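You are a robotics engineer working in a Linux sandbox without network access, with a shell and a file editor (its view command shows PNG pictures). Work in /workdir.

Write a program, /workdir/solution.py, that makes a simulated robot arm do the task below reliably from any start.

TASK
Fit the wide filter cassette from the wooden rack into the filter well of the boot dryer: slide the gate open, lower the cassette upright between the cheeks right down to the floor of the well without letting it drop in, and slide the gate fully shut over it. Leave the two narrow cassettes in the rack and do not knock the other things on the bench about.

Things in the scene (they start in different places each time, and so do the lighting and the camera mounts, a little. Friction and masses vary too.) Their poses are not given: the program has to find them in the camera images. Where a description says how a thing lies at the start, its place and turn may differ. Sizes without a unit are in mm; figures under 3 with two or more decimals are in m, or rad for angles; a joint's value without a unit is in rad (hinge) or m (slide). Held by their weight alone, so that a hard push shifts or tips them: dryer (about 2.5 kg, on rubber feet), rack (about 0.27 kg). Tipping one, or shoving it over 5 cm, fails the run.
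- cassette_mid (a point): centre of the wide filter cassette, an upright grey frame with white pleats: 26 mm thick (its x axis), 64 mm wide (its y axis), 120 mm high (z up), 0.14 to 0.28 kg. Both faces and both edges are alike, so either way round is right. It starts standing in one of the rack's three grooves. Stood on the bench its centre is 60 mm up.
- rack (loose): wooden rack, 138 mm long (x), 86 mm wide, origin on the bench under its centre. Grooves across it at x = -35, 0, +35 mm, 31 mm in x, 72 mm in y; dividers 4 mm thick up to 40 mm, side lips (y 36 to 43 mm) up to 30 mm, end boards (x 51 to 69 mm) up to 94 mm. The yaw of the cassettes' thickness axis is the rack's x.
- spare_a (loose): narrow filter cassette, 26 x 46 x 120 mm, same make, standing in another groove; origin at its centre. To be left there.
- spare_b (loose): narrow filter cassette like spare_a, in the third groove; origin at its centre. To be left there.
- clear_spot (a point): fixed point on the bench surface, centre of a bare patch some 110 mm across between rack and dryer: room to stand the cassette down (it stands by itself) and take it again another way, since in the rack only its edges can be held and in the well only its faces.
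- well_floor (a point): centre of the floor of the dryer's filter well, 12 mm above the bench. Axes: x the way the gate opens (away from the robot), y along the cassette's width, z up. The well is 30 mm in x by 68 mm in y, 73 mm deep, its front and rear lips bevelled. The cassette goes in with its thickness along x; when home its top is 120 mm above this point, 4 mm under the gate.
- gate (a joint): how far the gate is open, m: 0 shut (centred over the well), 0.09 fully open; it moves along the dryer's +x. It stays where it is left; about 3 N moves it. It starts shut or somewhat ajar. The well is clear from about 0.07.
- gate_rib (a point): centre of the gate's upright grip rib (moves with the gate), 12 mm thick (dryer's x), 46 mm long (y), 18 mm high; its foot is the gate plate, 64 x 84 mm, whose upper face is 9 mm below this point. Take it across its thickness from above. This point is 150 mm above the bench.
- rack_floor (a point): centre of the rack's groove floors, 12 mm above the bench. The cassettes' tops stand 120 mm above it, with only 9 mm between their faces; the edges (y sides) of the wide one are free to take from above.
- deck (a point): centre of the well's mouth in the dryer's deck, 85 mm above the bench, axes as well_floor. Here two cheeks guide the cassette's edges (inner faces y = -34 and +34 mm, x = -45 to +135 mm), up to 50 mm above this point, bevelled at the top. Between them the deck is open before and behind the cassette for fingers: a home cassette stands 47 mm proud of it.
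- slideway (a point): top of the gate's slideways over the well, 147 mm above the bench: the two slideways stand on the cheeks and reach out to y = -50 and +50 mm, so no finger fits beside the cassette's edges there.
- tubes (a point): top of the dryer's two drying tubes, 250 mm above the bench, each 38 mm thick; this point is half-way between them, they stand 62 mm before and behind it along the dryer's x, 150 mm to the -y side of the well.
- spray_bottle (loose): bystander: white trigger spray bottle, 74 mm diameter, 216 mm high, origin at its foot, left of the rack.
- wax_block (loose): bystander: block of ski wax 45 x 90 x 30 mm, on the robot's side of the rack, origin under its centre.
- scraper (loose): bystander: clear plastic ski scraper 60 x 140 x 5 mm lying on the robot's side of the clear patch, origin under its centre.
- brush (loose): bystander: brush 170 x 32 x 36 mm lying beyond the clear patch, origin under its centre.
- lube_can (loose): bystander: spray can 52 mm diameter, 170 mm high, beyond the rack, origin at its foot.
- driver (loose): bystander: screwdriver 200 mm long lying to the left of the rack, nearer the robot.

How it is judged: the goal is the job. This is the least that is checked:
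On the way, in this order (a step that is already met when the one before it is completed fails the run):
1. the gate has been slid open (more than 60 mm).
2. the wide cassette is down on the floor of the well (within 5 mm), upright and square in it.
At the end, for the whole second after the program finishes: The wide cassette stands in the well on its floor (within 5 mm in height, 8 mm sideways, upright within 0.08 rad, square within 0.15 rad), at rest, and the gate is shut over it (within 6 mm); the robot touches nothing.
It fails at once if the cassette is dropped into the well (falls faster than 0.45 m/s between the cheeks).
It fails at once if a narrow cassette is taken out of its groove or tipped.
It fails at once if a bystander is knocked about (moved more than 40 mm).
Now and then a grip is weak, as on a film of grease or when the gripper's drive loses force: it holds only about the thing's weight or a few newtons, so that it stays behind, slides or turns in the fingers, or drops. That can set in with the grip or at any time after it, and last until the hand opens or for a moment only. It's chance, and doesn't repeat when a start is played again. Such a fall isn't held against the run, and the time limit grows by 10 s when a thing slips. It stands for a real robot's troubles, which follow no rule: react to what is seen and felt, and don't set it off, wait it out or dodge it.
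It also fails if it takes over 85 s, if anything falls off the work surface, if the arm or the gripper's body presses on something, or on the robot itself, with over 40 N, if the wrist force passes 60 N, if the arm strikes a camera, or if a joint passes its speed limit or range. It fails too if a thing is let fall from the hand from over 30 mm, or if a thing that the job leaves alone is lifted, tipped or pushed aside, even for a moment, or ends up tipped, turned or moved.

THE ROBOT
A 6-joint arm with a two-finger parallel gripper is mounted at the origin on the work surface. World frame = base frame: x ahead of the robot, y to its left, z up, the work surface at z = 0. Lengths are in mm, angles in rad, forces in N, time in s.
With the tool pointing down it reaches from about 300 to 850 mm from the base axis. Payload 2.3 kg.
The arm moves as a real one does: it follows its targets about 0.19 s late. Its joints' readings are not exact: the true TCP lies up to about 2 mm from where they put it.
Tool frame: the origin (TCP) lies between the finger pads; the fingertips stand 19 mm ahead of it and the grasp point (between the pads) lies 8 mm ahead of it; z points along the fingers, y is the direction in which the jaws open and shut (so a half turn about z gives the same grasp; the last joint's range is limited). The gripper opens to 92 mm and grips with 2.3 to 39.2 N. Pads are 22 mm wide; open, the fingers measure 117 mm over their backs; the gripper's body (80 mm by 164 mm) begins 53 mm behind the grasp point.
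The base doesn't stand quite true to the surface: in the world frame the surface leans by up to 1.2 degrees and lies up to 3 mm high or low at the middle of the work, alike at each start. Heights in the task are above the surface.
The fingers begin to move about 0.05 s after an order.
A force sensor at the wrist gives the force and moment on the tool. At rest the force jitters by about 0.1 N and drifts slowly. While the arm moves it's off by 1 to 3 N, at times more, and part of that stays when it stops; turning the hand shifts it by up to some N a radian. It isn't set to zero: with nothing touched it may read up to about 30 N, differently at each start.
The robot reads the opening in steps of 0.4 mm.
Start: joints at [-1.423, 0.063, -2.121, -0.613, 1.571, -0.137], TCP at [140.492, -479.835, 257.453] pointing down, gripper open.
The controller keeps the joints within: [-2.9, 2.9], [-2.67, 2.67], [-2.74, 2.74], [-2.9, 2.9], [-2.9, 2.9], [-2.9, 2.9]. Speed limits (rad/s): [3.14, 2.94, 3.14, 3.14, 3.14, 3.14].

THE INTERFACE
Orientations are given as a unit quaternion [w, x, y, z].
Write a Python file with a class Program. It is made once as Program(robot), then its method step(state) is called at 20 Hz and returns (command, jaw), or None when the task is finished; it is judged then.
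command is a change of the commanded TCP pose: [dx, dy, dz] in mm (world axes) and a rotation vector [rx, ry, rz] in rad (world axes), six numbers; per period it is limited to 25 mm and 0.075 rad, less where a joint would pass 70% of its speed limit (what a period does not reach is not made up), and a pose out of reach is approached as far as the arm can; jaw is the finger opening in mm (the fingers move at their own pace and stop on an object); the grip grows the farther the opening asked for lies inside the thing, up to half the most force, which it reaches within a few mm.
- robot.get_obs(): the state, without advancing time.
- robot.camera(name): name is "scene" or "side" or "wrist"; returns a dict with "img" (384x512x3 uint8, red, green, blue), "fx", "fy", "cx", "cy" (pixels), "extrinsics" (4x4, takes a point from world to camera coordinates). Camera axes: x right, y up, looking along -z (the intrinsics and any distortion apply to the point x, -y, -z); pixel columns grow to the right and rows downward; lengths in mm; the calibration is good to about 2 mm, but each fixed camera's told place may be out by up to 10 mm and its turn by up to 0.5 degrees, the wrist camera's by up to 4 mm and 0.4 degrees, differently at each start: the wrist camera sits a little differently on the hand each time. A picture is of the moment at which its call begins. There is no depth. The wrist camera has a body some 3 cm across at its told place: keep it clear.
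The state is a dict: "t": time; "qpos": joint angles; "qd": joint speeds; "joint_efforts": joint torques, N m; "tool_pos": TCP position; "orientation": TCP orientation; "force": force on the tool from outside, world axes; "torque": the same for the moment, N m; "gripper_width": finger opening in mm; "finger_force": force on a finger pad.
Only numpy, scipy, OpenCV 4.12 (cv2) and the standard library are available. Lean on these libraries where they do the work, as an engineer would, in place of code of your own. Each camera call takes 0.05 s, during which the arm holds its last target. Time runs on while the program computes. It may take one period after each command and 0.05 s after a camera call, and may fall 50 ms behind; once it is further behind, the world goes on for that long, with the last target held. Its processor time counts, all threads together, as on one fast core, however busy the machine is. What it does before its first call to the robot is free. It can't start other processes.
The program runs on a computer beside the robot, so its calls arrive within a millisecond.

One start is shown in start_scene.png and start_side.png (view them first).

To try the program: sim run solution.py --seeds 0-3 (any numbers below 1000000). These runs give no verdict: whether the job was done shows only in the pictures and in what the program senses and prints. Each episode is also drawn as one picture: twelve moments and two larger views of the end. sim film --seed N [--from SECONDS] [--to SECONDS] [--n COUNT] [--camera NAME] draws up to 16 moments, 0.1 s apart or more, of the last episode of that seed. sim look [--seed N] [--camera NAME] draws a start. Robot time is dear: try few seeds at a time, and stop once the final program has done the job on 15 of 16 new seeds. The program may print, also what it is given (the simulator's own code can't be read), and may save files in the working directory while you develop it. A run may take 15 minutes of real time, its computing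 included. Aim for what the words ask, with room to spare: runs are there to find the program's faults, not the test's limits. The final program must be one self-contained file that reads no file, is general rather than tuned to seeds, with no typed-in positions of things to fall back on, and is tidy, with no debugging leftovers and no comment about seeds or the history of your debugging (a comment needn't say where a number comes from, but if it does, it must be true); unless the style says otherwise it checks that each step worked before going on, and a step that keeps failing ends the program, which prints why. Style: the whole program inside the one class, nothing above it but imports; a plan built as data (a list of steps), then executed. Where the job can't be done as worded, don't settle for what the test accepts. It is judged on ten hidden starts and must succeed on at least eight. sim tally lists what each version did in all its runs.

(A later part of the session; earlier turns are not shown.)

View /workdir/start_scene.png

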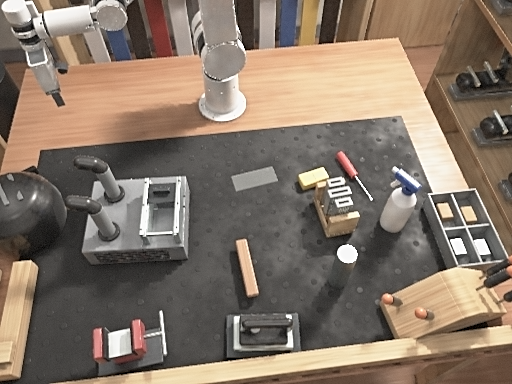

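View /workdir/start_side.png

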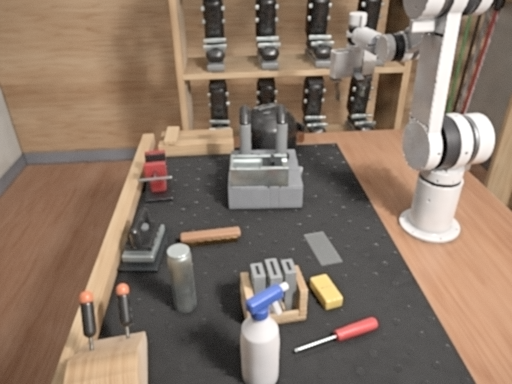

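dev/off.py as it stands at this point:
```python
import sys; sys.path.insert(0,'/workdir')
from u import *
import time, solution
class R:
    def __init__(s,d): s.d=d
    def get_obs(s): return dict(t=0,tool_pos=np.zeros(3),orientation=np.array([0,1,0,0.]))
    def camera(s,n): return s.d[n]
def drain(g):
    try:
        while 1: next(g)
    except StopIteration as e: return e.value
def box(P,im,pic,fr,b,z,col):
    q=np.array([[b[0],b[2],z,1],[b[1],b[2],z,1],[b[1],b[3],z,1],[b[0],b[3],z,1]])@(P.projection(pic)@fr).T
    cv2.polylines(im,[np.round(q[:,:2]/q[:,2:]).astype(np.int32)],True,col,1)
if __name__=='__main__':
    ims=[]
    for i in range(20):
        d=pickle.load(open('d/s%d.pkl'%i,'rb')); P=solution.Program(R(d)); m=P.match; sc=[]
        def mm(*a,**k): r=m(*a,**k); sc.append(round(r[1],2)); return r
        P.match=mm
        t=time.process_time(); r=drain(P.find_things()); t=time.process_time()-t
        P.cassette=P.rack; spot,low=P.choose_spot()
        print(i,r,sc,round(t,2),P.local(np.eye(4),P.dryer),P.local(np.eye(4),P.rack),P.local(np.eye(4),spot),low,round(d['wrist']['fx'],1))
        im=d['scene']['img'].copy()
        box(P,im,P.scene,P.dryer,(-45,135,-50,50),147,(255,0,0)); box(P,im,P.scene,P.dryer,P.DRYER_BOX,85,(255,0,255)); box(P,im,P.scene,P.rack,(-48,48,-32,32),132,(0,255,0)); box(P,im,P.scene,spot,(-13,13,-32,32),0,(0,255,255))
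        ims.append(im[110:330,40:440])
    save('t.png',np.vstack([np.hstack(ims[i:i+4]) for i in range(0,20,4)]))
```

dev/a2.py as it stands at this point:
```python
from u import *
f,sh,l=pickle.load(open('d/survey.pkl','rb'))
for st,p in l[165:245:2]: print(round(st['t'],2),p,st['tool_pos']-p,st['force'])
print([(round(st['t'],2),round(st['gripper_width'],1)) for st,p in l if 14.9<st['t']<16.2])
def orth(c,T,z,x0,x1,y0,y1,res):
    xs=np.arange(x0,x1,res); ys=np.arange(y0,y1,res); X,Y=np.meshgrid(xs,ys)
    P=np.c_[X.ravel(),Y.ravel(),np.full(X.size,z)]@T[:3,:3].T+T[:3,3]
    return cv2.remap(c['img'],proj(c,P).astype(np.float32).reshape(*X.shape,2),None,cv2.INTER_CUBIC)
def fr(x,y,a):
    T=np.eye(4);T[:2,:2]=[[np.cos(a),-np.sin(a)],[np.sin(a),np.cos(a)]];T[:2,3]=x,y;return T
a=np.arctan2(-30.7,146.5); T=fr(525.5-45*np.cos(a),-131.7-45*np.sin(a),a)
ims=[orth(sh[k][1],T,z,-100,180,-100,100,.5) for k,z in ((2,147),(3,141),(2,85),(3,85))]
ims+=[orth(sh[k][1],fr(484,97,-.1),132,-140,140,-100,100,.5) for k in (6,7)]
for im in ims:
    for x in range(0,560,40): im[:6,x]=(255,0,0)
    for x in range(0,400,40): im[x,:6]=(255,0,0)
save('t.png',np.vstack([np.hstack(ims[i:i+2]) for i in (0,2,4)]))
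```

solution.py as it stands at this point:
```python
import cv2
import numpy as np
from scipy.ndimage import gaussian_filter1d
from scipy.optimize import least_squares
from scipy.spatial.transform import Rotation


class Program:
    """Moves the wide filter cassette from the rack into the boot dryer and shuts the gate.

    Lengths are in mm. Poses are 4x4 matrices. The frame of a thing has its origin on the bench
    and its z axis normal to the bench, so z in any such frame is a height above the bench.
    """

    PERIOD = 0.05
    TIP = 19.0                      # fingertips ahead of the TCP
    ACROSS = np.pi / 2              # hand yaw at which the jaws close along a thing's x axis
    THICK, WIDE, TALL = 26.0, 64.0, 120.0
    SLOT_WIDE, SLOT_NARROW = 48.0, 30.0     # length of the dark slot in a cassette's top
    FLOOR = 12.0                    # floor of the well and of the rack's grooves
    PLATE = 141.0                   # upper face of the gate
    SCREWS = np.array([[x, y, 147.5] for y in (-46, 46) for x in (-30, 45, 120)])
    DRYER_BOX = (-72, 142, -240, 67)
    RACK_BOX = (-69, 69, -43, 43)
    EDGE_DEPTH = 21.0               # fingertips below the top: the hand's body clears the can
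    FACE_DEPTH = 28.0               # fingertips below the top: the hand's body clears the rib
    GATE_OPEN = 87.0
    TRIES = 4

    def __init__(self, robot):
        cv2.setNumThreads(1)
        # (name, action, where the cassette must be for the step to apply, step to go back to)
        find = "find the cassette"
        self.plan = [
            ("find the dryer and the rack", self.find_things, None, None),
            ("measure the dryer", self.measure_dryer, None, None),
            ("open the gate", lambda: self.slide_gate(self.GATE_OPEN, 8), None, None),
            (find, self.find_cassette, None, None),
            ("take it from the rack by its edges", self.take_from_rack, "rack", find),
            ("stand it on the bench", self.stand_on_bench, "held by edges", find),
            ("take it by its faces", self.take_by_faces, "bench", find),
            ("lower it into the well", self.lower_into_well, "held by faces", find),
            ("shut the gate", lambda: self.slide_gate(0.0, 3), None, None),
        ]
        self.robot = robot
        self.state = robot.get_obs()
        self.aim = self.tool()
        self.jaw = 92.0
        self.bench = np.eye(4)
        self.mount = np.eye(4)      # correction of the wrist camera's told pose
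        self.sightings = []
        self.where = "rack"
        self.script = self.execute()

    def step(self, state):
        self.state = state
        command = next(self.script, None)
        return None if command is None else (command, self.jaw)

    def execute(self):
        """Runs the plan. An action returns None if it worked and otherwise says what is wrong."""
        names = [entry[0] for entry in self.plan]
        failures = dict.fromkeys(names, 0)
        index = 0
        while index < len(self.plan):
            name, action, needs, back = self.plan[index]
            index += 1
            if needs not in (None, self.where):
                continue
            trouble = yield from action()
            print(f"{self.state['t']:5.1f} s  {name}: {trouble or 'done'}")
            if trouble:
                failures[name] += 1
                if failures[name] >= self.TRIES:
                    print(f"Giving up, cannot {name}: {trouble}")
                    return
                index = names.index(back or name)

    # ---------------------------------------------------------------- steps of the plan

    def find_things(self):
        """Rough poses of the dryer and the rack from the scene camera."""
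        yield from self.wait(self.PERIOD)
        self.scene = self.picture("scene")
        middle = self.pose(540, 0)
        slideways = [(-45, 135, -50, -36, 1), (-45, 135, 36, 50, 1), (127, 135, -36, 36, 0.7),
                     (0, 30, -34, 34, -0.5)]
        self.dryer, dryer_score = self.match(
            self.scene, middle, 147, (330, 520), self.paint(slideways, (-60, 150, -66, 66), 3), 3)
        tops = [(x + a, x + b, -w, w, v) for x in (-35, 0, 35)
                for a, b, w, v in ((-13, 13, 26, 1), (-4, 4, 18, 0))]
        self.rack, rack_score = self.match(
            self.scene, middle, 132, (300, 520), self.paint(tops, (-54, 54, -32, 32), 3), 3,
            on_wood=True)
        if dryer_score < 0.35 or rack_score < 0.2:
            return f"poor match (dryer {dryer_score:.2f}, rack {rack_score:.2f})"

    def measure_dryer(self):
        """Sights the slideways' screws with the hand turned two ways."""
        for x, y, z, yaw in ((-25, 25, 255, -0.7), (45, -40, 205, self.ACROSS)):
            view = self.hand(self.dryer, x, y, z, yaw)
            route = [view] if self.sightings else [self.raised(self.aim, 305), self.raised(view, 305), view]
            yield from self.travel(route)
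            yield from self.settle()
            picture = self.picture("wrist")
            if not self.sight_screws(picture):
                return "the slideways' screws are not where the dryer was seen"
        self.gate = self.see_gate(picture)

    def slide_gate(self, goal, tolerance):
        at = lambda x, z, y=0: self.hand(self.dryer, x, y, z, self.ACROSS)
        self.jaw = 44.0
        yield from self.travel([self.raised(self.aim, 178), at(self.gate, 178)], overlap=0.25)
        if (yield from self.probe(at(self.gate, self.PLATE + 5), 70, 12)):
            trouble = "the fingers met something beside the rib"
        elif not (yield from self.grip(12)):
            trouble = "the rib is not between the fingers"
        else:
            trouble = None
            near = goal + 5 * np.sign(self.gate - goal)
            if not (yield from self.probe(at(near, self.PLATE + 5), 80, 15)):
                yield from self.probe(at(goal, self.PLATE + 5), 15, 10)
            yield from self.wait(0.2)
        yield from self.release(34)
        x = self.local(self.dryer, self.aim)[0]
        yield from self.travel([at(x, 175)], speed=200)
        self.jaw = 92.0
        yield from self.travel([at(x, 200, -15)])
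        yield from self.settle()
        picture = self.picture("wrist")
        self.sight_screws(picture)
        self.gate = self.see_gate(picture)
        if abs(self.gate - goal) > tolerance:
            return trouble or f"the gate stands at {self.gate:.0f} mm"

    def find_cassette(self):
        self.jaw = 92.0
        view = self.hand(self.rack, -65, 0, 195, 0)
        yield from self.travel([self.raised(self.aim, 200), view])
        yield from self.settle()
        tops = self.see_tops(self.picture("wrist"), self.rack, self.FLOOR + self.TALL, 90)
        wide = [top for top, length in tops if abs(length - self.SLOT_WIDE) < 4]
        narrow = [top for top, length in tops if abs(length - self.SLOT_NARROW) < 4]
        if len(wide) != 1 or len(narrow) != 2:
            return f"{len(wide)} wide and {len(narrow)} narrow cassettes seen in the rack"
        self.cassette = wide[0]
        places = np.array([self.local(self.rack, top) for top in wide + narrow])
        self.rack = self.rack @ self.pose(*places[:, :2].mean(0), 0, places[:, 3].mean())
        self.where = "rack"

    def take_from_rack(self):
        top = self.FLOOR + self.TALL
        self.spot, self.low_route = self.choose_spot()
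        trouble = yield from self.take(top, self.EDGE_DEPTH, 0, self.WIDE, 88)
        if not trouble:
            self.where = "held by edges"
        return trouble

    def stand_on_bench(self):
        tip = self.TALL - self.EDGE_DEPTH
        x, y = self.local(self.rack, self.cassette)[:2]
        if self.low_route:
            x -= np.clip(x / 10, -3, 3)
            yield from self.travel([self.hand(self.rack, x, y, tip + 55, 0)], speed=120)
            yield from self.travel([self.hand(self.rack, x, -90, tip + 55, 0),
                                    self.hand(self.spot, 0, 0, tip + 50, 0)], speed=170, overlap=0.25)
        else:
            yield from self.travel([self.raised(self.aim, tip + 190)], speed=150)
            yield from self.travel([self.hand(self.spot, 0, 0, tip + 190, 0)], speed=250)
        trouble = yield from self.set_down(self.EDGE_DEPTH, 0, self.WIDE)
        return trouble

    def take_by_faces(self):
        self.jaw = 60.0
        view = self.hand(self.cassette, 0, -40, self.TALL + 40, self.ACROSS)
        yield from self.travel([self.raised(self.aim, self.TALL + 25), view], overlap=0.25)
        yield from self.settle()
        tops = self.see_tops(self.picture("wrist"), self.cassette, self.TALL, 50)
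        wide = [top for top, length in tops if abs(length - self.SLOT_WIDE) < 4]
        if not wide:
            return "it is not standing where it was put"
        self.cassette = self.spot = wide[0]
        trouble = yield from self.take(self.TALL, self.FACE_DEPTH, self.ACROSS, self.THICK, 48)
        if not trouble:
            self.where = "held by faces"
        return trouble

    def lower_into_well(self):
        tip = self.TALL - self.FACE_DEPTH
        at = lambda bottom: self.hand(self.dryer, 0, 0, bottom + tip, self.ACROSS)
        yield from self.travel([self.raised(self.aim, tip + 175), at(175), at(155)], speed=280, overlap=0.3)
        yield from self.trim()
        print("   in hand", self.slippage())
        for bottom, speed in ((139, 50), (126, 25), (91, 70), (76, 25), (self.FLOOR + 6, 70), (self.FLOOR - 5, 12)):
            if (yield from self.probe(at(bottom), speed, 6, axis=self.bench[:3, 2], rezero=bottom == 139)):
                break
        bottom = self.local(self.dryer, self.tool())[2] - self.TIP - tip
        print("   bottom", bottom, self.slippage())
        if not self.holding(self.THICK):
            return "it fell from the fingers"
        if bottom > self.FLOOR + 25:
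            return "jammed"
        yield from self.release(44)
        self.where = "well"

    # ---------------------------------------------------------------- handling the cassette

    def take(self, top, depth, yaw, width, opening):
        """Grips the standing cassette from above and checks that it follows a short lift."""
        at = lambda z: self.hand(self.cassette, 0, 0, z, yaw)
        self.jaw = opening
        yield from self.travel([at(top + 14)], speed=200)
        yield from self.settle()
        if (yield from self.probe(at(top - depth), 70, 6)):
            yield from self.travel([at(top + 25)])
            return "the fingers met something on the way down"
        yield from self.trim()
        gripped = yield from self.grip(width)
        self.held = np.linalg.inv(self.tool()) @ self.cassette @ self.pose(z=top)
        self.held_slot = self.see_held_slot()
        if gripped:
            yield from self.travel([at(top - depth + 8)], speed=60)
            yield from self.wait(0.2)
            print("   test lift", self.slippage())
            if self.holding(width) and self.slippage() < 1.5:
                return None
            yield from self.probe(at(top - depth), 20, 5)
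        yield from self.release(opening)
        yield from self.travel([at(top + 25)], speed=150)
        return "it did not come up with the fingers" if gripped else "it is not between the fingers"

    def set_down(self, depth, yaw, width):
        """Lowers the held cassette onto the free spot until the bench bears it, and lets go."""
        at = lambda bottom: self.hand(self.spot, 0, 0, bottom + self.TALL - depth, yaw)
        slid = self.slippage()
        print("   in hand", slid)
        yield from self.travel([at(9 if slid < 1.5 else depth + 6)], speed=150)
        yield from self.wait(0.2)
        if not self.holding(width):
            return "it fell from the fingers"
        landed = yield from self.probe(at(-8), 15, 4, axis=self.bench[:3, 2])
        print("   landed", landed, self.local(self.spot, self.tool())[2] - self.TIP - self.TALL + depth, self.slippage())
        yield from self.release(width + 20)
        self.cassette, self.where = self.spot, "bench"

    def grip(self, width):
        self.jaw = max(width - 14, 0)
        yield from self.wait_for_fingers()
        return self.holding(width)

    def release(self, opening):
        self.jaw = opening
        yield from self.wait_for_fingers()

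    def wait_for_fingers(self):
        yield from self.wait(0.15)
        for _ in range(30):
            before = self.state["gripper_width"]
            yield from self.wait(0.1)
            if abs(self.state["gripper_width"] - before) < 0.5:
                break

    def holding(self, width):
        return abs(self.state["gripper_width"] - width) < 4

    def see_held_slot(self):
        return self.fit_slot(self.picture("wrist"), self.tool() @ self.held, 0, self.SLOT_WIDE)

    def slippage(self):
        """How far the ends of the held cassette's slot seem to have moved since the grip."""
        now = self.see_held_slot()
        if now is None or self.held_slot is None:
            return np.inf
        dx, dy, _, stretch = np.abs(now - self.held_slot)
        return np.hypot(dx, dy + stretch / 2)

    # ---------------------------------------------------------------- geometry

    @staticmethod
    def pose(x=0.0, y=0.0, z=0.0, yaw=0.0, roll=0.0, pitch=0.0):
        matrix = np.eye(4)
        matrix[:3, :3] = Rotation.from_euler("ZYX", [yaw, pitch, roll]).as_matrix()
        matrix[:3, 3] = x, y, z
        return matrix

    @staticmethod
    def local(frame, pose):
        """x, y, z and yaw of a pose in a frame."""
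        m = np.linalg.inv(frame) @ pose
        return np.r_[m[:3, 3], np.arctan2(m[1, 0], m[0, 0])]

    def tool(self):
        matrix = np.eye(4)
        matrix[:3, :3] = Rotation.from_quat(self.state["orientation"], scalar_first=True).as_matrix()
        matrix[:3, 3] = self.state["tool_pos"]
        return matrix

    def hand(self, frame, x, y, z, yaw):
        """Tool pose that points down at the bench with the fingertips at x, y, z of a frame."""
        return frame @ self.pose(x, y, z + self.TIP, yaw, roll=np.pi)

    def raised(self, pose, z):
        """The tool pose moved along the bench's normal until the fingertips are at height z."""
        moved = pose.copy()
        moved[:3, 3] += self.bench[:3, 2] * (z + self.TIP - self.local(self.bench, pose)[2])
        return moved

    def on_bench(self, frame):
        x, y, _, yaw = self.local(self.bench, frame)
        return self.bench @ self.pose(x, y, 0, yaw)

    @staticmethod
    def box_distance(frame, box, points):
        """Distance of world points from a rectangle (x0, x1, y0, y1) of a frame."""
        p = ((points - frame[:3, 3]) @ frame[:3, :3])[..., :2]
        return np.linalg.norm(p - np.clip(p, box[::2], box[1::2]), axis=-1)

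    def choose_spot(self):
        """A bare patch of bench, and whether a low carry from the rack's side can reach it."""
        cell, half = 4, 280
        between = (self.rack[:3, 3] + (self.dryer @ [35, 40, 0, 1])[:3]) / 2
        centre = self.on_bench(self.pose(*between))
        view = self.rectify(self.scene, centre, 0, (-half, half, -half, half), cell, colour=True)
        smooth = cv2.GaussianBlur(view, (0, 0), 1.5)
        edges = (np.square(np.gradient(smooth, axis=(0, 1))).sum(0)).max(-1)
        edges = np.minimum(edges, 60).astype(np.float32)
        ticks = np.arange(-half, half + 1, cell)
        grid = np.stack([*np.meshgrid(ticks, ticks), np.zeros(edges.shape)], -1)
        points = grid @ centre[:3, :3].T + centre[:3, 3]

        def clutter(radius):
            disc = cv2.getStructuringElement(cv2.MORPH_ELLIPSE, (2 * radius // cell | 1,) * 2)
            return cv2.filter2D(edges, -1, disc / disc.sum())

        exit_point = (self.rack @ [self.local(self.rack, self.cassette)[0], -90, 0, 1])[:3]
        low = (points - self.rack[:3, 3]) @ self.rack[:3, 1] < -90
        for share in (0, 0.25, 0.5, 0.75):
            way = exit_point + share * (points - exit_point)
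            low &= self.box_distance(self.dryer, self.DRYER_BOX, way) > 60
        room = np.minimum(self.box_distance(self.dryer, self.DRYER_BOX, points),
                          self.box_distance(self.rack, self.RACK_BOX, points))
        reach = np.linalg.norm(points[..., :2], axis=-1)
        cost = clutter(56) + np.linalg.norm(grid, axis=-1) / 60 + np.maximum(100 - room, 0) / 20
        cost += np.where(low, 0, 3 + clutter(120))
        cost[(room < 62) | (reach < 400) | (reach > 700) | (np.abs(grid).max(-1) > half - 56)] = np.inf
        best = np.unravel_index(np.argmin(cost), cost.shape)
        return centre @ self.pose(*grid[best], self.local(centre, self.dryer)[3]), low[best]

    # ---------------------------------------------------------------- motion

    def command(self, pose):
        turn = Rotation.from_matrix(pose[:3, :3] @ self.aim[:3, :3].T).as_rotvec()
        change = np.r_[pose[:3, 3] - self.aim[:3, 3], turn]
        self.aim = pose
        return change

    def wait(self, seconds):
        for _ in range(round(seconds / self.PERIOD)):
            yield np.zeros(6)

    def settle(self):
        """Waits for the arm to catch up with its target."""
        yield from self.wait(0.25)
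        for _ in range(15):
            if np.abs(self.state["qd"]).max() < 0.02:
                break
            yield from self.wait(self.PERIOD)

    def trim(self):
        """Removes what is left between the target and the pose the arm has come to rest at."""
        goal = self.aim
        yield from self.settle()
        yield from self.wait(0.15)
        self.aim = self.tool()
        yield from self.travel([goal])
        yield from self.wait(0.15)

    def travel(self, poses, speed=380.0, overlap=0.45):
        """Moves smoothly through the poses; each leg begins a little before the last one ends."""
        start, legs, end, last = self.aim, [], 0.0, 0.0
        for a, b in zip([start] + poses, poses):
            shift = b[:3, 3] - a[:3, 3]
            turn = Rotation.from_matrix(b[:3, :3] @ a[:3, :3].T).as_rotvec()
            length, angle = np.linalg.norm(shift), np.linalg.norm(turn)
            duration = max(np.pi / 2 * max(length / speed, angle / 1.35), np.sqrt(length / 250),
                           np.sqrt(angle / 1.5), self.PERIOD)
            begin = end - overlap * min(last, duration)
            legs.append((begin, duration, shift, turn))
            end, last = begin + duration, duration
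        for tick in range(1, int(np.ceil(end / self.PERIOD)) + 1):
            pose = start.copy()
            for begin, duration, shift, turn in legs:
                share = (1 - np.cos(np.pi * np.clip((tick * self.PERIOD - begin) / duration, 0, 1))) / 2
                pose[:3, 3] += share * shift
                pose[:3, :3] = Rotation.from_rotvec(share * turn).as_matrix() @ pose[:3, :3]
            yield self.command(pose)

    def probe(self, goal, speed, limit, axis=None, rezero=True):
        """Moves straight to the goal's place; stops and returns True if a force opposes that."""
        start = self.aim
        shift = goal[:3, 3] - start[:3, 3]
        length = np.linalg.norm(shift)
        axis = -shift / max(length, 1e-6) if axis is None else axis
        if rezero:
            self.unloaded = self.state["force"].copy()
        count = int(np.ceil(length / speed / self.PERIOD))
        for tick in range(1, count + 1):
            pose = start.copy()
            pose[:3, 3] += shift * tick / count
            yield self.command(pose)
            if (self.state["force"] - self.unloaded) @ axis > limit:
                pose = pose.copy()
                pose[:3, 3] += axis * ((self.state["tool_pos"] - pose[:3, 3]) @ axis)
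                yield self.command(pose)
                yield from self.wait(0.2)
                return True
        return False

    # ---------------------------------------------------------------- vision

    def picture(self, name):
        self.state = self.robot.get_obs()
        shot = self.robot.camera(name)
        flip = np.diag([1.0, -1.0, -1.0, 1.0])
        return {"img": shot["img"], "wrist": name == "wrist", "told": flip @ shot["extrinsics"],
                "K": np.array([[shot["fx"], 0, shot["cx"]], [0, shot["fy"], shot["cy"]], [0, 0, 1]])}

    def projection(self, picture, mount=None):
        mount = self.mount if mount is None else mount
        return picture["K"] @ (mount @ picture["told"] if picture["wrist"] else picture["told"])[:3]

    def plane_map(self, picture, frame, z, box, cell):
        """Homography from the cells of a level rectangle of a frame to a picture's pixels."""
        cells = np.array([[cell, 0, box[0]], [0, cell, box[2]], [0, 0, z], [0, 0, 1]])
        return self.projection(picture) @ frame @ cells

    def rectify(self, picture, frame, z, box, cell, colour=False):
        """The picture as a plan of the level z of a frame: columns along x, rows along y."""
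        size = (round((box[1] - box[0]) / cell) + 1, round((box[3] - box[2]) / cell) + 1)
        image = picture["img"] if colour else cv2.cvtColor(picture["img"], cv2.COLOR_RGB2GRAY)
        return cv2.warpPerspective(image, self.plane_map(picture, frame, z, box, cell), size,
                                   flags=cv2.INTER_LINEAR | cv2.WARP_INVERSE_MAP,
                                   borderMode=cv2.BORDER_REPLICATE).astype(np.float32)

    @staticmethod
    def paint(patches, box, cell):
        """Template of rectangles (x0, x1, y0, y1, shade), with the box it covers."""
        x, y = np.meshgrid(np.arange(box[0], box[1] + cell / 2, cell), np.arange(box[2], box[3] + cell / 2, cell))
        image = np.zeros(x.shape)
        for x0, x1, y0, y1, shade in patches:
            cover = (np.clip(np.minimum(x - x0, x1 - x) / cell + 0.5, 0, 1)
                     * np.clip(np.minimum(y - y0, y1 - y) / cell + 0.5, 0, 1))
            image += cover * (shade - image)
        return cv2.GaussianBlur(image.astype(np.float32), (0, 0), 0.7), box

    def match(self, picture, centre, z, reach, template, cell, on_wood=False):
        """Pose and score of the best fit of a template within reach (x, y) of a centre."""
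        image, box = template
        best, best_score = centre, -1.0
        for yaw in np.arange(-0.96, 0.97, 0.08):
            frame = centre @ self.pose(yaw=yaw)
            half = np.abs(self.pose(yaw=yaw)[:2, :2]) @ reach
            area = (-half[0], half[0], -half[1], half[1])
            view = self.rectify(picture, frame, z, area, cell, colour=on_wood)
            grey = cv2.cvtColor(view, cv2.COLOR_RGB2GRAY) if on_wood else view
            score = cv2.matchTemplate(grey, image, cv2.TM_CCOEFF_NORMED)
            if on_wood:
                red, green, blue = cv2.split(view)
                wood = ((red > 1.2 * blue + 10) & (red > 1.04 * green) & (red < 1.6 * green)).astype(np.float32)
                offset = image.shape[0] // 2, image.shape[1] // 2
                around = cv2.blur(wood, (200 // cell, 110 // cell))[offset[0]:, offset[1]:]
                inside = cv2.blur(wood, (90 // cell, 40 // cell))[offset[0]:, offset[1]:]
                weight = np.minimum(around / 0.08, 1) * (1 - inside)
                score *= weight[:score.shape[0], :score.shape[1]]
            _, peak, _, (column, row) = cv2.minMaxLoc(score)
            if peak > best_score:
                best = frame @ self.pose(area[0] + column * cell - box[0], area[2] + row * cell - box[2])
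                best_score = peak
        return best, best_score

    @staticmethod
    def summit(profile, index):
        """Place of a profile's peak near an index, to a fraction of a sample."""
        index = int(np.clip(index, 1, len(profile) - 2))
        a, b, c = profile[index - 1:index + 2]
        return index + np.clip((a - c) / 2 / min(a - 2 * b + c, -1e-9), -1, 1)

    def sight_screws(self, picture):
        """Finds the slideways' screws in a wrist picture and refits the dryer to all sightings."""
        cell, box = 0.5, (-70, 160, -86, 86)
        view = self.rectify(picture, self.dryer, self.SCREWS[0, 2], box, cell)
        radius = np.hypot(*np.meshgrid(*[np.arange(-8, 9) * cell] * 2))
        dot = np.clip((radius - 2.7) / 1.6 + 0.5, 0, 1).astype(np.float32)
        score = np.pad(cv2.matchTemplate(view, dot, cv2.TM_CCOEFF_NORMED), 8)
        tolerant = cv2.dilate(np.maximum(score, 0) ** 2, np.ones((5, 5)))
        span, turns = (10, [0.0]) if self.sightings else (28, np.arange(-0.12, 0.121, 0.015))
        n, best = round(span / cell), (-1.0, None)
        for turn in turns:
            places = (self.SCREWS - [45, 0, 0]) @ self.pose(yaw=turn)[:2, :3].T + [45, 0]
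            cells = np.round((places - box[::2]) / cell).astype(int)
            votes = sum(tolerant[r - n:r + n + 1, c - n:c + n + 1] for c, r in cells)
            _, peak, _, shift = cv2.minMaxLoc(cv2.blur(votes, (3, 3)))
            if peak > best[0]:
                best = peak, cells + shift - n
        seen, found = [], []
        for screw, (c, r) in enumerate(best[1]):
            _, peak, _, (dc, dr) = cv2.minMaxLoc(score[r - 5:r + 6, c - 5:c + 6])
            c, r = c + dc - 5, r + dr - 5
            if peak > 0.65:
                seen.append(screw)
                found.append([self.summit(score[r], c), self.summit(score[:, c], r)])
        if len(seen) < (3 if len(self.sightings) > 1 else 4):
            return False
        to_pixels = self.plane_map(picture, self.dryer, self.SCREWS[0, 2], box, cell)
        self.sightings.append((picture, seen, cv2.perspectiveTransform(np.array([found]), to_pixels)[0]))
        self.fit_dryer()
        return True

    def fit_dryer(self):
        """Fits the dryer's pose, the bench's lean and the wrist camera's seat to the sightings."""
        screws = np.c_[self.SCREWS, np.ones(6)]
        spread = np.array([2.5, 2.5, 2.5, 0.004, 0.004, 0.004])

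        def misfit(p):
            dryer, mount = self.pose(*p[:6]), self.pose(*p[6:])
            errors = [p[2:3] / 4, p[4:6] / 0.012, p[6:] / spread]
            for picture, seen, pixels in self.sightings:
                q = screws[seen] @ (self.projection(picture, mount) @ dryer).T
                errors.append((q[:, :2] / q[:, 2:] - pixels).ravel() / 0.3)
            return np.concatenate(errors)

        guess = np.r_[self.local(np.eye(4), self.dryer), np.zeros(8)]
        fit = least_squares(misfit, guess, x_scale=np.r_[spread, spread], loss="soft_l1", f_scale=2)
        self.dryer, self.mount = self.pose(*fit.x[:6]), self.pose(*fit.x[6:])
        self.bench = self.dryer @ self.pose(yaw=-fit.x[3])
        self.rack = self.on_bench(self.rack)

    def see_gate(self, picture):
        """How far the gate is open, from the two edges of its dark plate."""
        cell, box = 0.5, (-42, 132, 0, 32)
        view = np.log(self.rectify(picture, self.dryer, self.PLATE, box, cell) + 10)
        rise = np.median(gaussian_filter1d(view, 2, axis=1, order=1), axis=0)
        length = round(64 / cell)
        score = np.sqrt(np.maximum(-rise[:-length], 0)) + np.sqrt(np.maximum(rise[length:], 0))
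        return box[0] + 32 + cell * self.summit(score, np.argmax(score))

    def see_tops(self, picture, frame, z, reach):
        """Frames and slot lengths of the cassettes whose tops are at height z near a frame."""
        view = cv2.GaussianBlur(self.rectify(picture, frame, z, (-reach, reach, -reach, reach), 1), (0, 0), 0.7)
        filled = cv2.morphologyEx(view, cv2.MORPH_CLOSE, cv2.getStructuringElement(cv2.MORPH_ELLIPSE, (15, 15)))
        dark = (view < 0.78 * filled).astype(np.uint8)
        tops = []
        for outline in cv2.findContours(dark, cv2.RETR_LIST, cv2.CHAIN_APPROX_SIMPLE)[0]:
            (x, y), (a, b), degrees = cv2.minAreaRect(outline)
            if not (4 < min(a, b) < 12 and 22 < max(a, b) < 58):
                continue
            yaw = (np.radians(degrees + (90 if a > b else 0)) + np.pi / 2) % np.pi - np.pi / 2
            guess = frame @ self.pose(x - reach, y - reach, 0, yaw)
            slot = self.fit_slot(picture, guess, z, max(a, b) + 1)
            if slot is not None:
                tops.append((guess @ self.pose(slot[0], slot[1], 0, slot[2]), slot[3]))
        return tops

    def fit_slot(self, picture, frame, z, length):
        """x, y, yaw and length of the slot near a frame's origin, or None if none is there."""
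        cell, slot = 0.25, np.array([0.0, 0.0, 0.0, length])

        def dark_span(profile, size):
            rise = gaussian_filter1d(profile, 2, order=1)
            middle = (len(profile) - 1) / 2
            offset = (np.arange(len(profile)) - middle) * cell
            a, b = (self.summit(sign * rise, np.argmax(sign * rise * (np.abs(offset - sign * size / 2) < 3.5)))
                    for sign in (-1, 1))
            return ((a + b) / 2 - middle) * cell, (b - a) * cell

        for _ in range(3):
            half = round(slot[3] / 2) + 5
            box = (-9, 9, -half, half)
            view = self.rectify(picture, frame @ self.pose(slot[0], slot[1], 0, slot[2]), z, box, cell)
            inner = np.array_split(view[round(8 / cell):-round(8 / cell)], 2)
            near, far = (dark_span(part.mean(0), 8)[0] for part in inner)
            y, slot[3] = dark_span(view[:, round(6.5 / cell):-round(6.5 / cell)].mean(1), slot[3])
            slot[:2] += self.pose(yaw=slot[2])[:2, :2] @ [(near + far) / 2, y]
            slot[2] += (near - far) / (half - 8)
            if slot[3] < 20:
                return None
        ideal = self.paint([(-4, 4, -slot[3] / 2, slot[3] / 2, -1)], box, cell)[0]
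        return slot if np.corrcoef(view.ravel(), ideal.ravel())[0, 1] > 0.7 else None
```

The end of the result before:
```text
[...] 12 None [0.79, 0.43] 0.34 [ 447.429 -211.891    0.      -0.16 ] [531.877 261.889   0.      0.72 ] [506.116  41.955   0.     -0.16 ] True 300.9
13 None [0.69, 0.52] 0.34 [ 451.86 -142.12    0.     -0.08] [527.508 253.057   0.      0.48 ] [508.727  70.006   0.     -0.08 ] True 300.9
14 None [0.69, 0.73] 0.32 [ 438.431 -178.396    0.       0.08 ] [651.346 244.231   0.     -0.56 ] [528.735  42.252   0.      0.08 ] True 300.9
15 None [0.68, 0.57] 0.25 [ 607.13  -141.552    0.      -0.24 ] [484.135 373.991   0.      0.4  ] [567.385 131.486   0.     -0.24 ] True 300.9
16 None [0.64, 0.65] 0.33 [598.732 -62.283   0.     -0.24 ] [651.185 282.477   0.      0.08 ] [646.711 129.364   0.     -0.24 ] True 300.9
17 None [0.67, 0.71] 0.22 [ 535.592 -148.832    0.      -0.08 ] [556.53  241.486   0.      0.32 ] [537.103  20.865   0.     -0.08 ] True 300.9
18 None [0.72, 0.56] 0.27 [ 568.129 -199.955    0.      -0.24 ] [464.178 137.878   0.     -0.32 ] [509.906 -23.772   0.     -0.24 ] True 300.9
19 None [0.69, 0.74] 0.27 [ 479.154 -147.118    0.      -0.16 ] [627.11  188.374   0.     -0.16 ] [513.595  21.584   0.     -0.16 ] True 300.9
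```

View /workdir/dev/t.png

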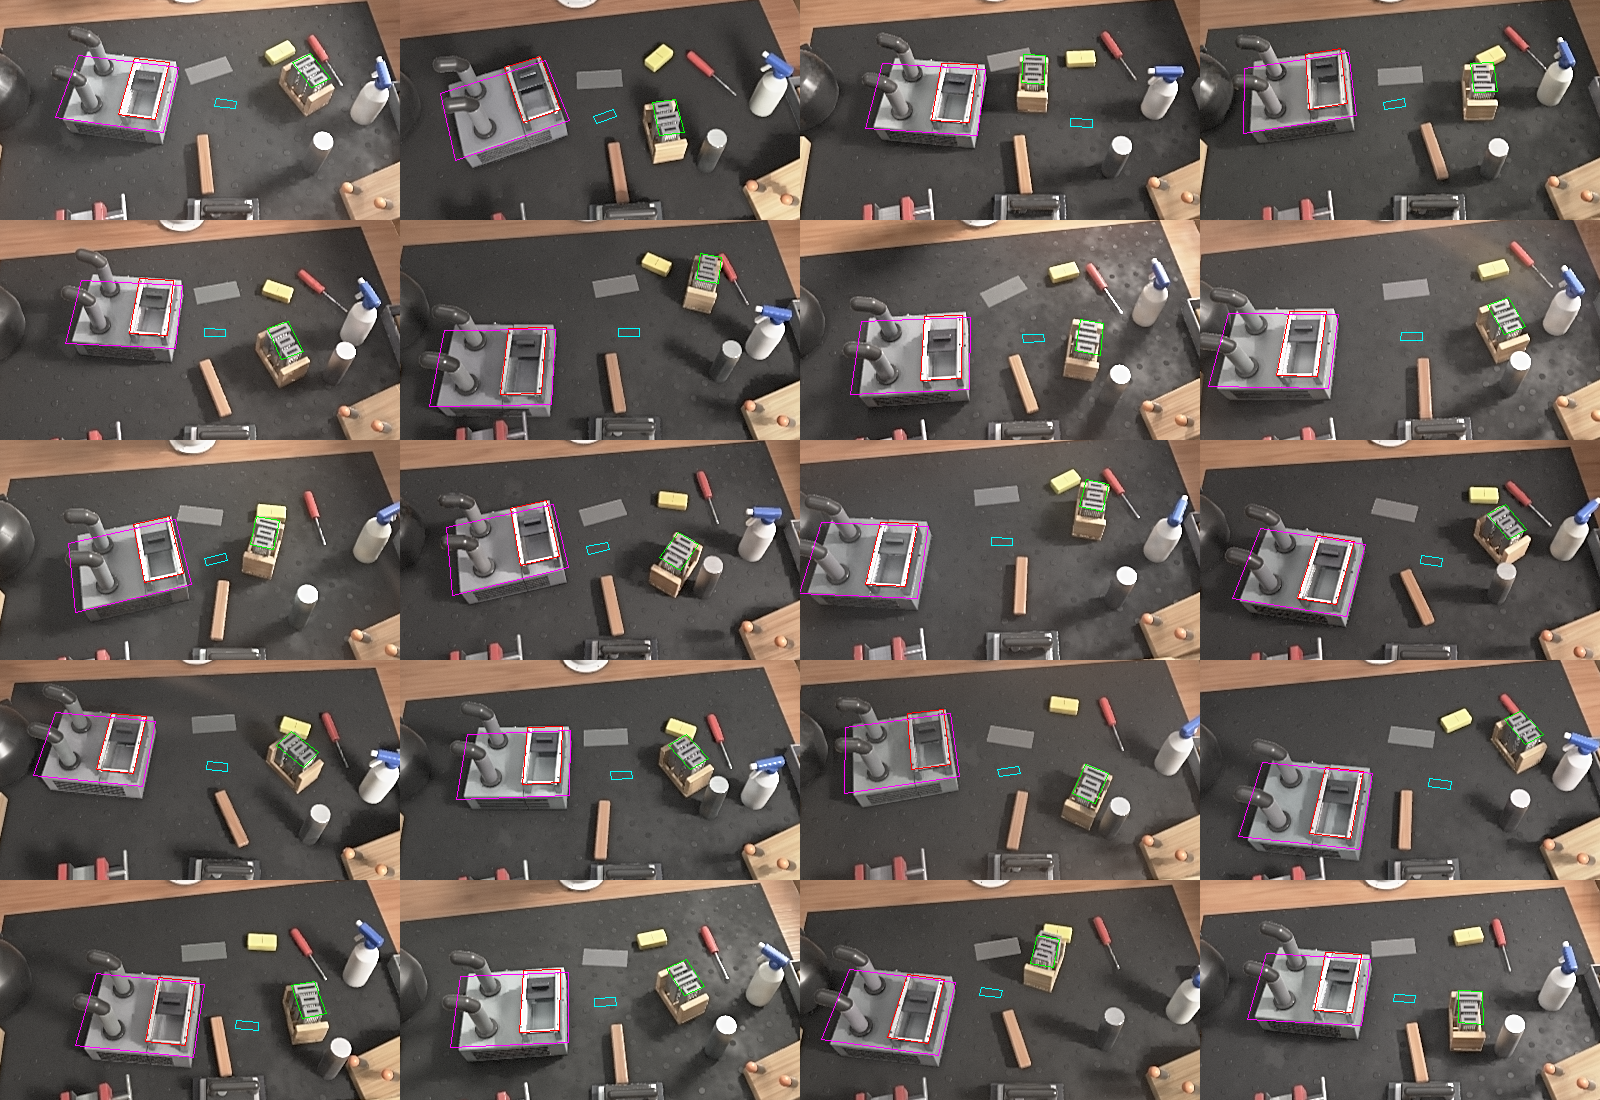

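```bash
cd /workdir/dev; sed -i 's/np.arange(-0.96, 0.97, 0.08)/np.arange(-1.2, 1.21, 0.08)/; s/(-72, 142, -240, 67)/(-72, 142, -220, 67)/' ../solution.py; cat > a3.py <<'E'
from off import *
f,sh,l=pickle.load(open('d/survey.pkl','rb'))
r=R(dict(f)); P=solution.Program(r); drain(P.find_things())
def pic(k): r.d['wrist']=sh[k][1]; return P.picture('wrist')
for k in (2,3,1,4):
    t=time.process_time(); ok=P.sight_screws(pic(k)); t=time.process_time()-t
    print(k,ok,round(t,3),P.sightings[-1][1],P.local(np.eye(4),P.dryer),P.dryer[:3,2],P.mount[:3,3],P.see_gate(pic(k)))
for k in (5,6,7,8,9):
    t=time.process_time(); tops=P.see_tops(pic(k),P.rack,132,90); t=time.process_time()-t
    print(k,round(t,3),[(P.local(P.rack,a)[[0,1,3]],round(float(b),1)) for a,b in tops])
E
python3 a3.py
cat > run.py <<'E'
import sys,pickle,time,os
sys.path.insert(0,'/workdir')
import numpy as np
np.set_printoptions(precision=3,suppress=True)
import importlib.util
sp=importlib.util.spec_from_file_location('sol','/workdir/solution.py'); sol=importlib.util.module_from_spec(sp); sp.loader.exec_module(sol)
class Program(sol.Program):
    def __init__(s,robot):
        s.L=[]; s.pics=[]; super().__init__(robot)
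        s.fn='/workdir/dev/d/run_%d.pkl'%time.time_ns(); print(s.fn)
    def picture(s,name):
        p=super().picture(name); s.pics.append((s.state,p)); return p
    def fit_dryer(s):
        super().fit_dryer(); print('   dryer',s.local(np.eye(4),s.dryer),s.dryer[:2,2],s.mount[:3,3],s.sightings[-1][1])
    def see_gate(s,p):
        g=super().see_gate(p); print('   gate',round(g,1)); return g
    def see_tops(s,p,f,z,r):
        t=super().see_tops(p,f,z,r); print('   tops',[(s.local(f,a)[[0,1,3]],round(float(b),1)) for a,b in t]); return t
    def dump(s):
        pickle.dump(dict(L=s.L,pics=s.pics,**{k:getattr(s,k,None) for k in 'dryer rack spot mount bench cassette'.split()}),open(s.fn,'wb'))
    def step(s,st):
        r=super().step(st); s.L.append((st,s.aim,s.jaw))
        if r is None:
            for n in ('wrist','scene','side'): s.picture(n)
        if r is None or len(s.L)%100==0: s.dump()
        return r
E
cat > go.sh <<'E'
#!/bin/bash
cd /workdir; sim run dev/run.py --seeds $1 > dev/o.txt; cat dev/o.txt; cat dev/o.txt >> dev/all.txt
python3 - <<'F'
import re,os
for m in re.finditer(r'seed (\d+): .*?(/workdir/dev/d/\S+pkl)',open('/workdir/dev/o.txt').read(),re.S):
    if os.path.exists(m[2]): os.rename(m[2],'/workdir/dev/d/r%s.pkl'%m[1])
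F
E
chmod +x go.sh
```

```text
2 True 0.026 [0, 1, 2, 3, 4, 5] [ 481.077 -124.391   -0.371   -0.212] [-0.015  0.003  1.   ] [-0.    -0.043  0.138] 16.672411
3 True 0.02 [0, 1, 2, 3, 4, 5] [ 484.113 -123.082   -0.525   -0.212] [-0.018  0.007  1.   ] [1.86  1.831 0.752] 48.49389
1 True 0.027 [0, 1, 2, 3, 4, 5] [ 483.532 -123.007   -0.281   -0.206] [-0.013  0.005  1.   ] [0.725 2.513 0.703] 48.829975
4 True 0.031 [0, 1, 3, 4, 5] [ 483.452 -123.266   -0.475   -0.208] [-0.013  0.007  1.   ] [0.489 2.415 0.717] 92.82978
5 0.024 [(array([40.024, -9.986,  0.008]), 28.9), (array([  4.89 , -10.373,   0.015]), 28.8), (array([-30.368, -10.629,   0.009]), 47.3)]
6 0.016 [(array([ 40.154, -10.337,   0.007]), 29.8), (array([  4.829, -10.637,   0.007]), 29.4), (array([-30.51 , -10.711,   0.01 ]), 47.6)]
7 0.03 [(array([39.364, -9.418,  0.011]), 29.6), (array([ 4.12 , -9.65 ,  0.015]), 29.4), (array([-31.156,  -9.77 ,   0.017]), 47.7)]
8 0.02 [(array([39.174, -9.546,  0.012]), 29.7), (array([ 3.939, -9.775,  0.014]), 29.6), (array([-31.398,  -9.916,   0.02 ]), 47.9)]
9 0.015 [(array([40.12 , -8.495,  0.006]), 29.7), (array([ 4.816, -8.763,  0.01 ]), 29.7), (array([-30.377,  -9.083,   0.01 ]), 47.9)]
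```

```bash
cd /workdir/dev; cat >> a3.py <<'E'
ims=[]
for k in (2,3,1,4):
    v=P.rectify(pic(k),P.dryer,141,(-50,140,-40,40),.25,colour=True)
    pr=np.median(v[160:288],axis=0); im=np.zeros((256,v.shape[1],3),np.uint8)
    for ch,col in enumerate(((255,0,0),(0,255,0),(80,80,255))): cv2.polylines(im,[np.c_[np.arange(len(pr)),255-pr[:,ch]].astype(np.int32)],False,col)
    ims.append(np.vstack([v.astype(np.uint8),im]))
save('t.png',np.vstack([np.hstack(ims[:2]),np.hstack(ims[2:])]))
E
python3 a3.py >/dev/null
```

View /workdir/dev/t.png

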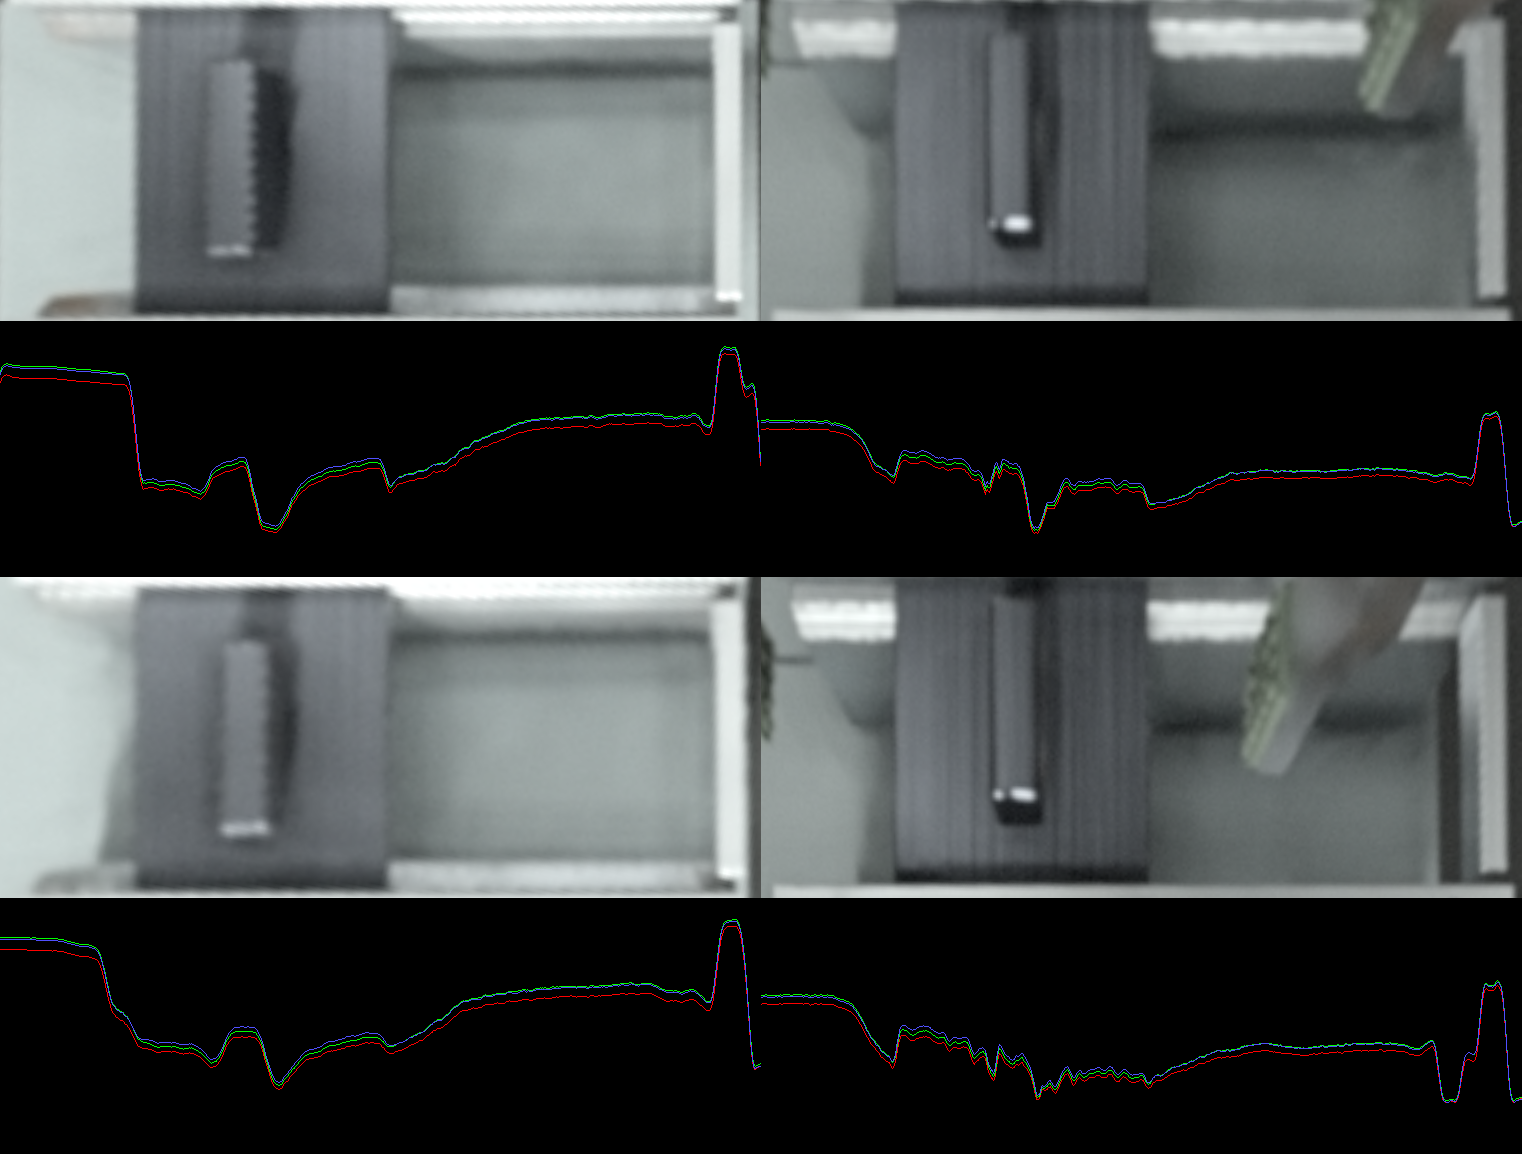

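```bash
cd /workdir/dev; python3 - <<'E'
s=open('../solution.py').read()
a=s.index('        """How far the gate is open'); b=s.index('    def see_tops')
s=s[:a]+'''        """How far the gate is open, from where its dark plate hides the cheeks' bright bevels."""
        cell, box = 0.5, (-42, 132, -37, 37)
        view = self.rectify(picture, self.dryer, self.PLATE, box, cell)
        rise = gaussian_filter1d(gaussian_filter1d(view, 2, axis=0), 2, axis=1, order=1)
        length = round(64 / cell)
        score = np.square(np.maximum(np.minimum(-rise[:, :-length], rise[:, length:]), 0)).sum(0)
        return box[0] + 32 + cell * self.summit(score, np.argmax(score))

'''+s[b:]
s=s.replace("at(x, 200, -15)","at(x, 200, -30)")
open('../solution.py','w').write(s)
E
python3 a3.py | head -4; ./go.sh 0
```

```text
2 True 0.017 [0, 1, 2, 3, 4, 5] [ 481.077 -124.391   -0.371   -0.212] [-0.015  0.003  1.   ] [-0.    -0.043  0.138] 16.079319
3 True 0.015 [0, 1, 2, 3, 4, 5] [ 484.113 -123.082   -0.525   -0.212] [-0.018  0.007  1.   ] [1.86  1.831 0.752] 15.577299
1 True 0.017 [0, 1, 2, 3, 4, 5] [ 483.532 -123.007   -0.281   -0.206] [-0.013  0.005  1.   ] [0.725 2.513 0.703] 15.880907
4 True 0.02 [0, 1, 3, 4, 5] [ 483.452 -123.266   -0.475   -0.208] [-0.013  0.007  1.   ] [0.489 2.415 0.717] 14.970411
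seed 0: ran (28.63 s, 0.13 s of it while the program computed)
  peaks (forces smoothed over 0.04 s; joint_speed as a share of its limit): {'wrist_N': 14.35, 'joint_speed': 0.64}
  printed:
    /workdir/dev/d/run_1799214943452738457.pkl
      0.1 s  find the dryer and the rack: done
       dryer [ 455.288 -130.046    1.13    -0.245] [-0.014 -0.005] [-0.     0.13  -0.419] [0, 1, 3, 4, 5]
       dryer [ 457.98  -130.689    0.588   -0.245] [-0.014 -0.001] [2.714 1.239 0.159] [0, 1, 2, 3, 4, 5]
       gate 20.5
      6.1 s  measure the dryer: done
       dryer [ 458.106 -130.952    0.383   -0.241] [-0.014  0.001] [2.566 1.353 0.161] [0, 1, 2, 3, 4, 5]
       gate 88.7
     10.7 s  open the gate: done
       tops [(array([ 47.445, -10.9  ,   0.054]), 29.5), (array([ 12.125, -12.803,   0.054]), 29.7), (array([-23.125, -14.617,   0.055]), 47.8)]
     13.2 s  find the cassette: done
       test lift 0.00942710206628724
     16.4 s  take it from the rack by its edges: done
       in hand 0.12468841843003796
       landed True -1.735644661423791 0.11268621484737598
     21.2 s  stand it on the bench: done
       tops []
     23.7 s  take it by its faces: it is not standing where it was put
       tops [(array([35.186,  0.126, -0.   ]), 29.5), (array([-0.172,  0.126,  0.003]), 29.6)]
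     25.5 s  find the cassette: 0 wide and 2 narrow cassettes seen in the rack
       tops [(array([35.233,  0.113, -0.002]), 29.6), (array([-0.151,  0.095,  0.004]), 29.8)]
     26.0 s  find the cassette: 0 wide and 2 narrow cassettes seen in the rack
       tops [(array([35.233,  0.109,  0.001]), 29.7), (array([-0.112,  0.14 ,  0.001]), 29.8)]
     26.6 s  find the cassette: 0 wide and 2 narrow cassettes seen in the rack
       tops [(array([35.295,  0.097, -0.   ]), 29.7), (array([-0.073,  0.12 , -0.001]), 29.7)]
     27.1 s  find the cassette: 0 wide and 2 narrow cassettes seen in the rack
    Giving up, cannot find the cassette: 0 wide and 2 narrow cassettes seen in the rack
seed 0 drawn, picture: /workdir/pics/film_23_0.png
1 run
```

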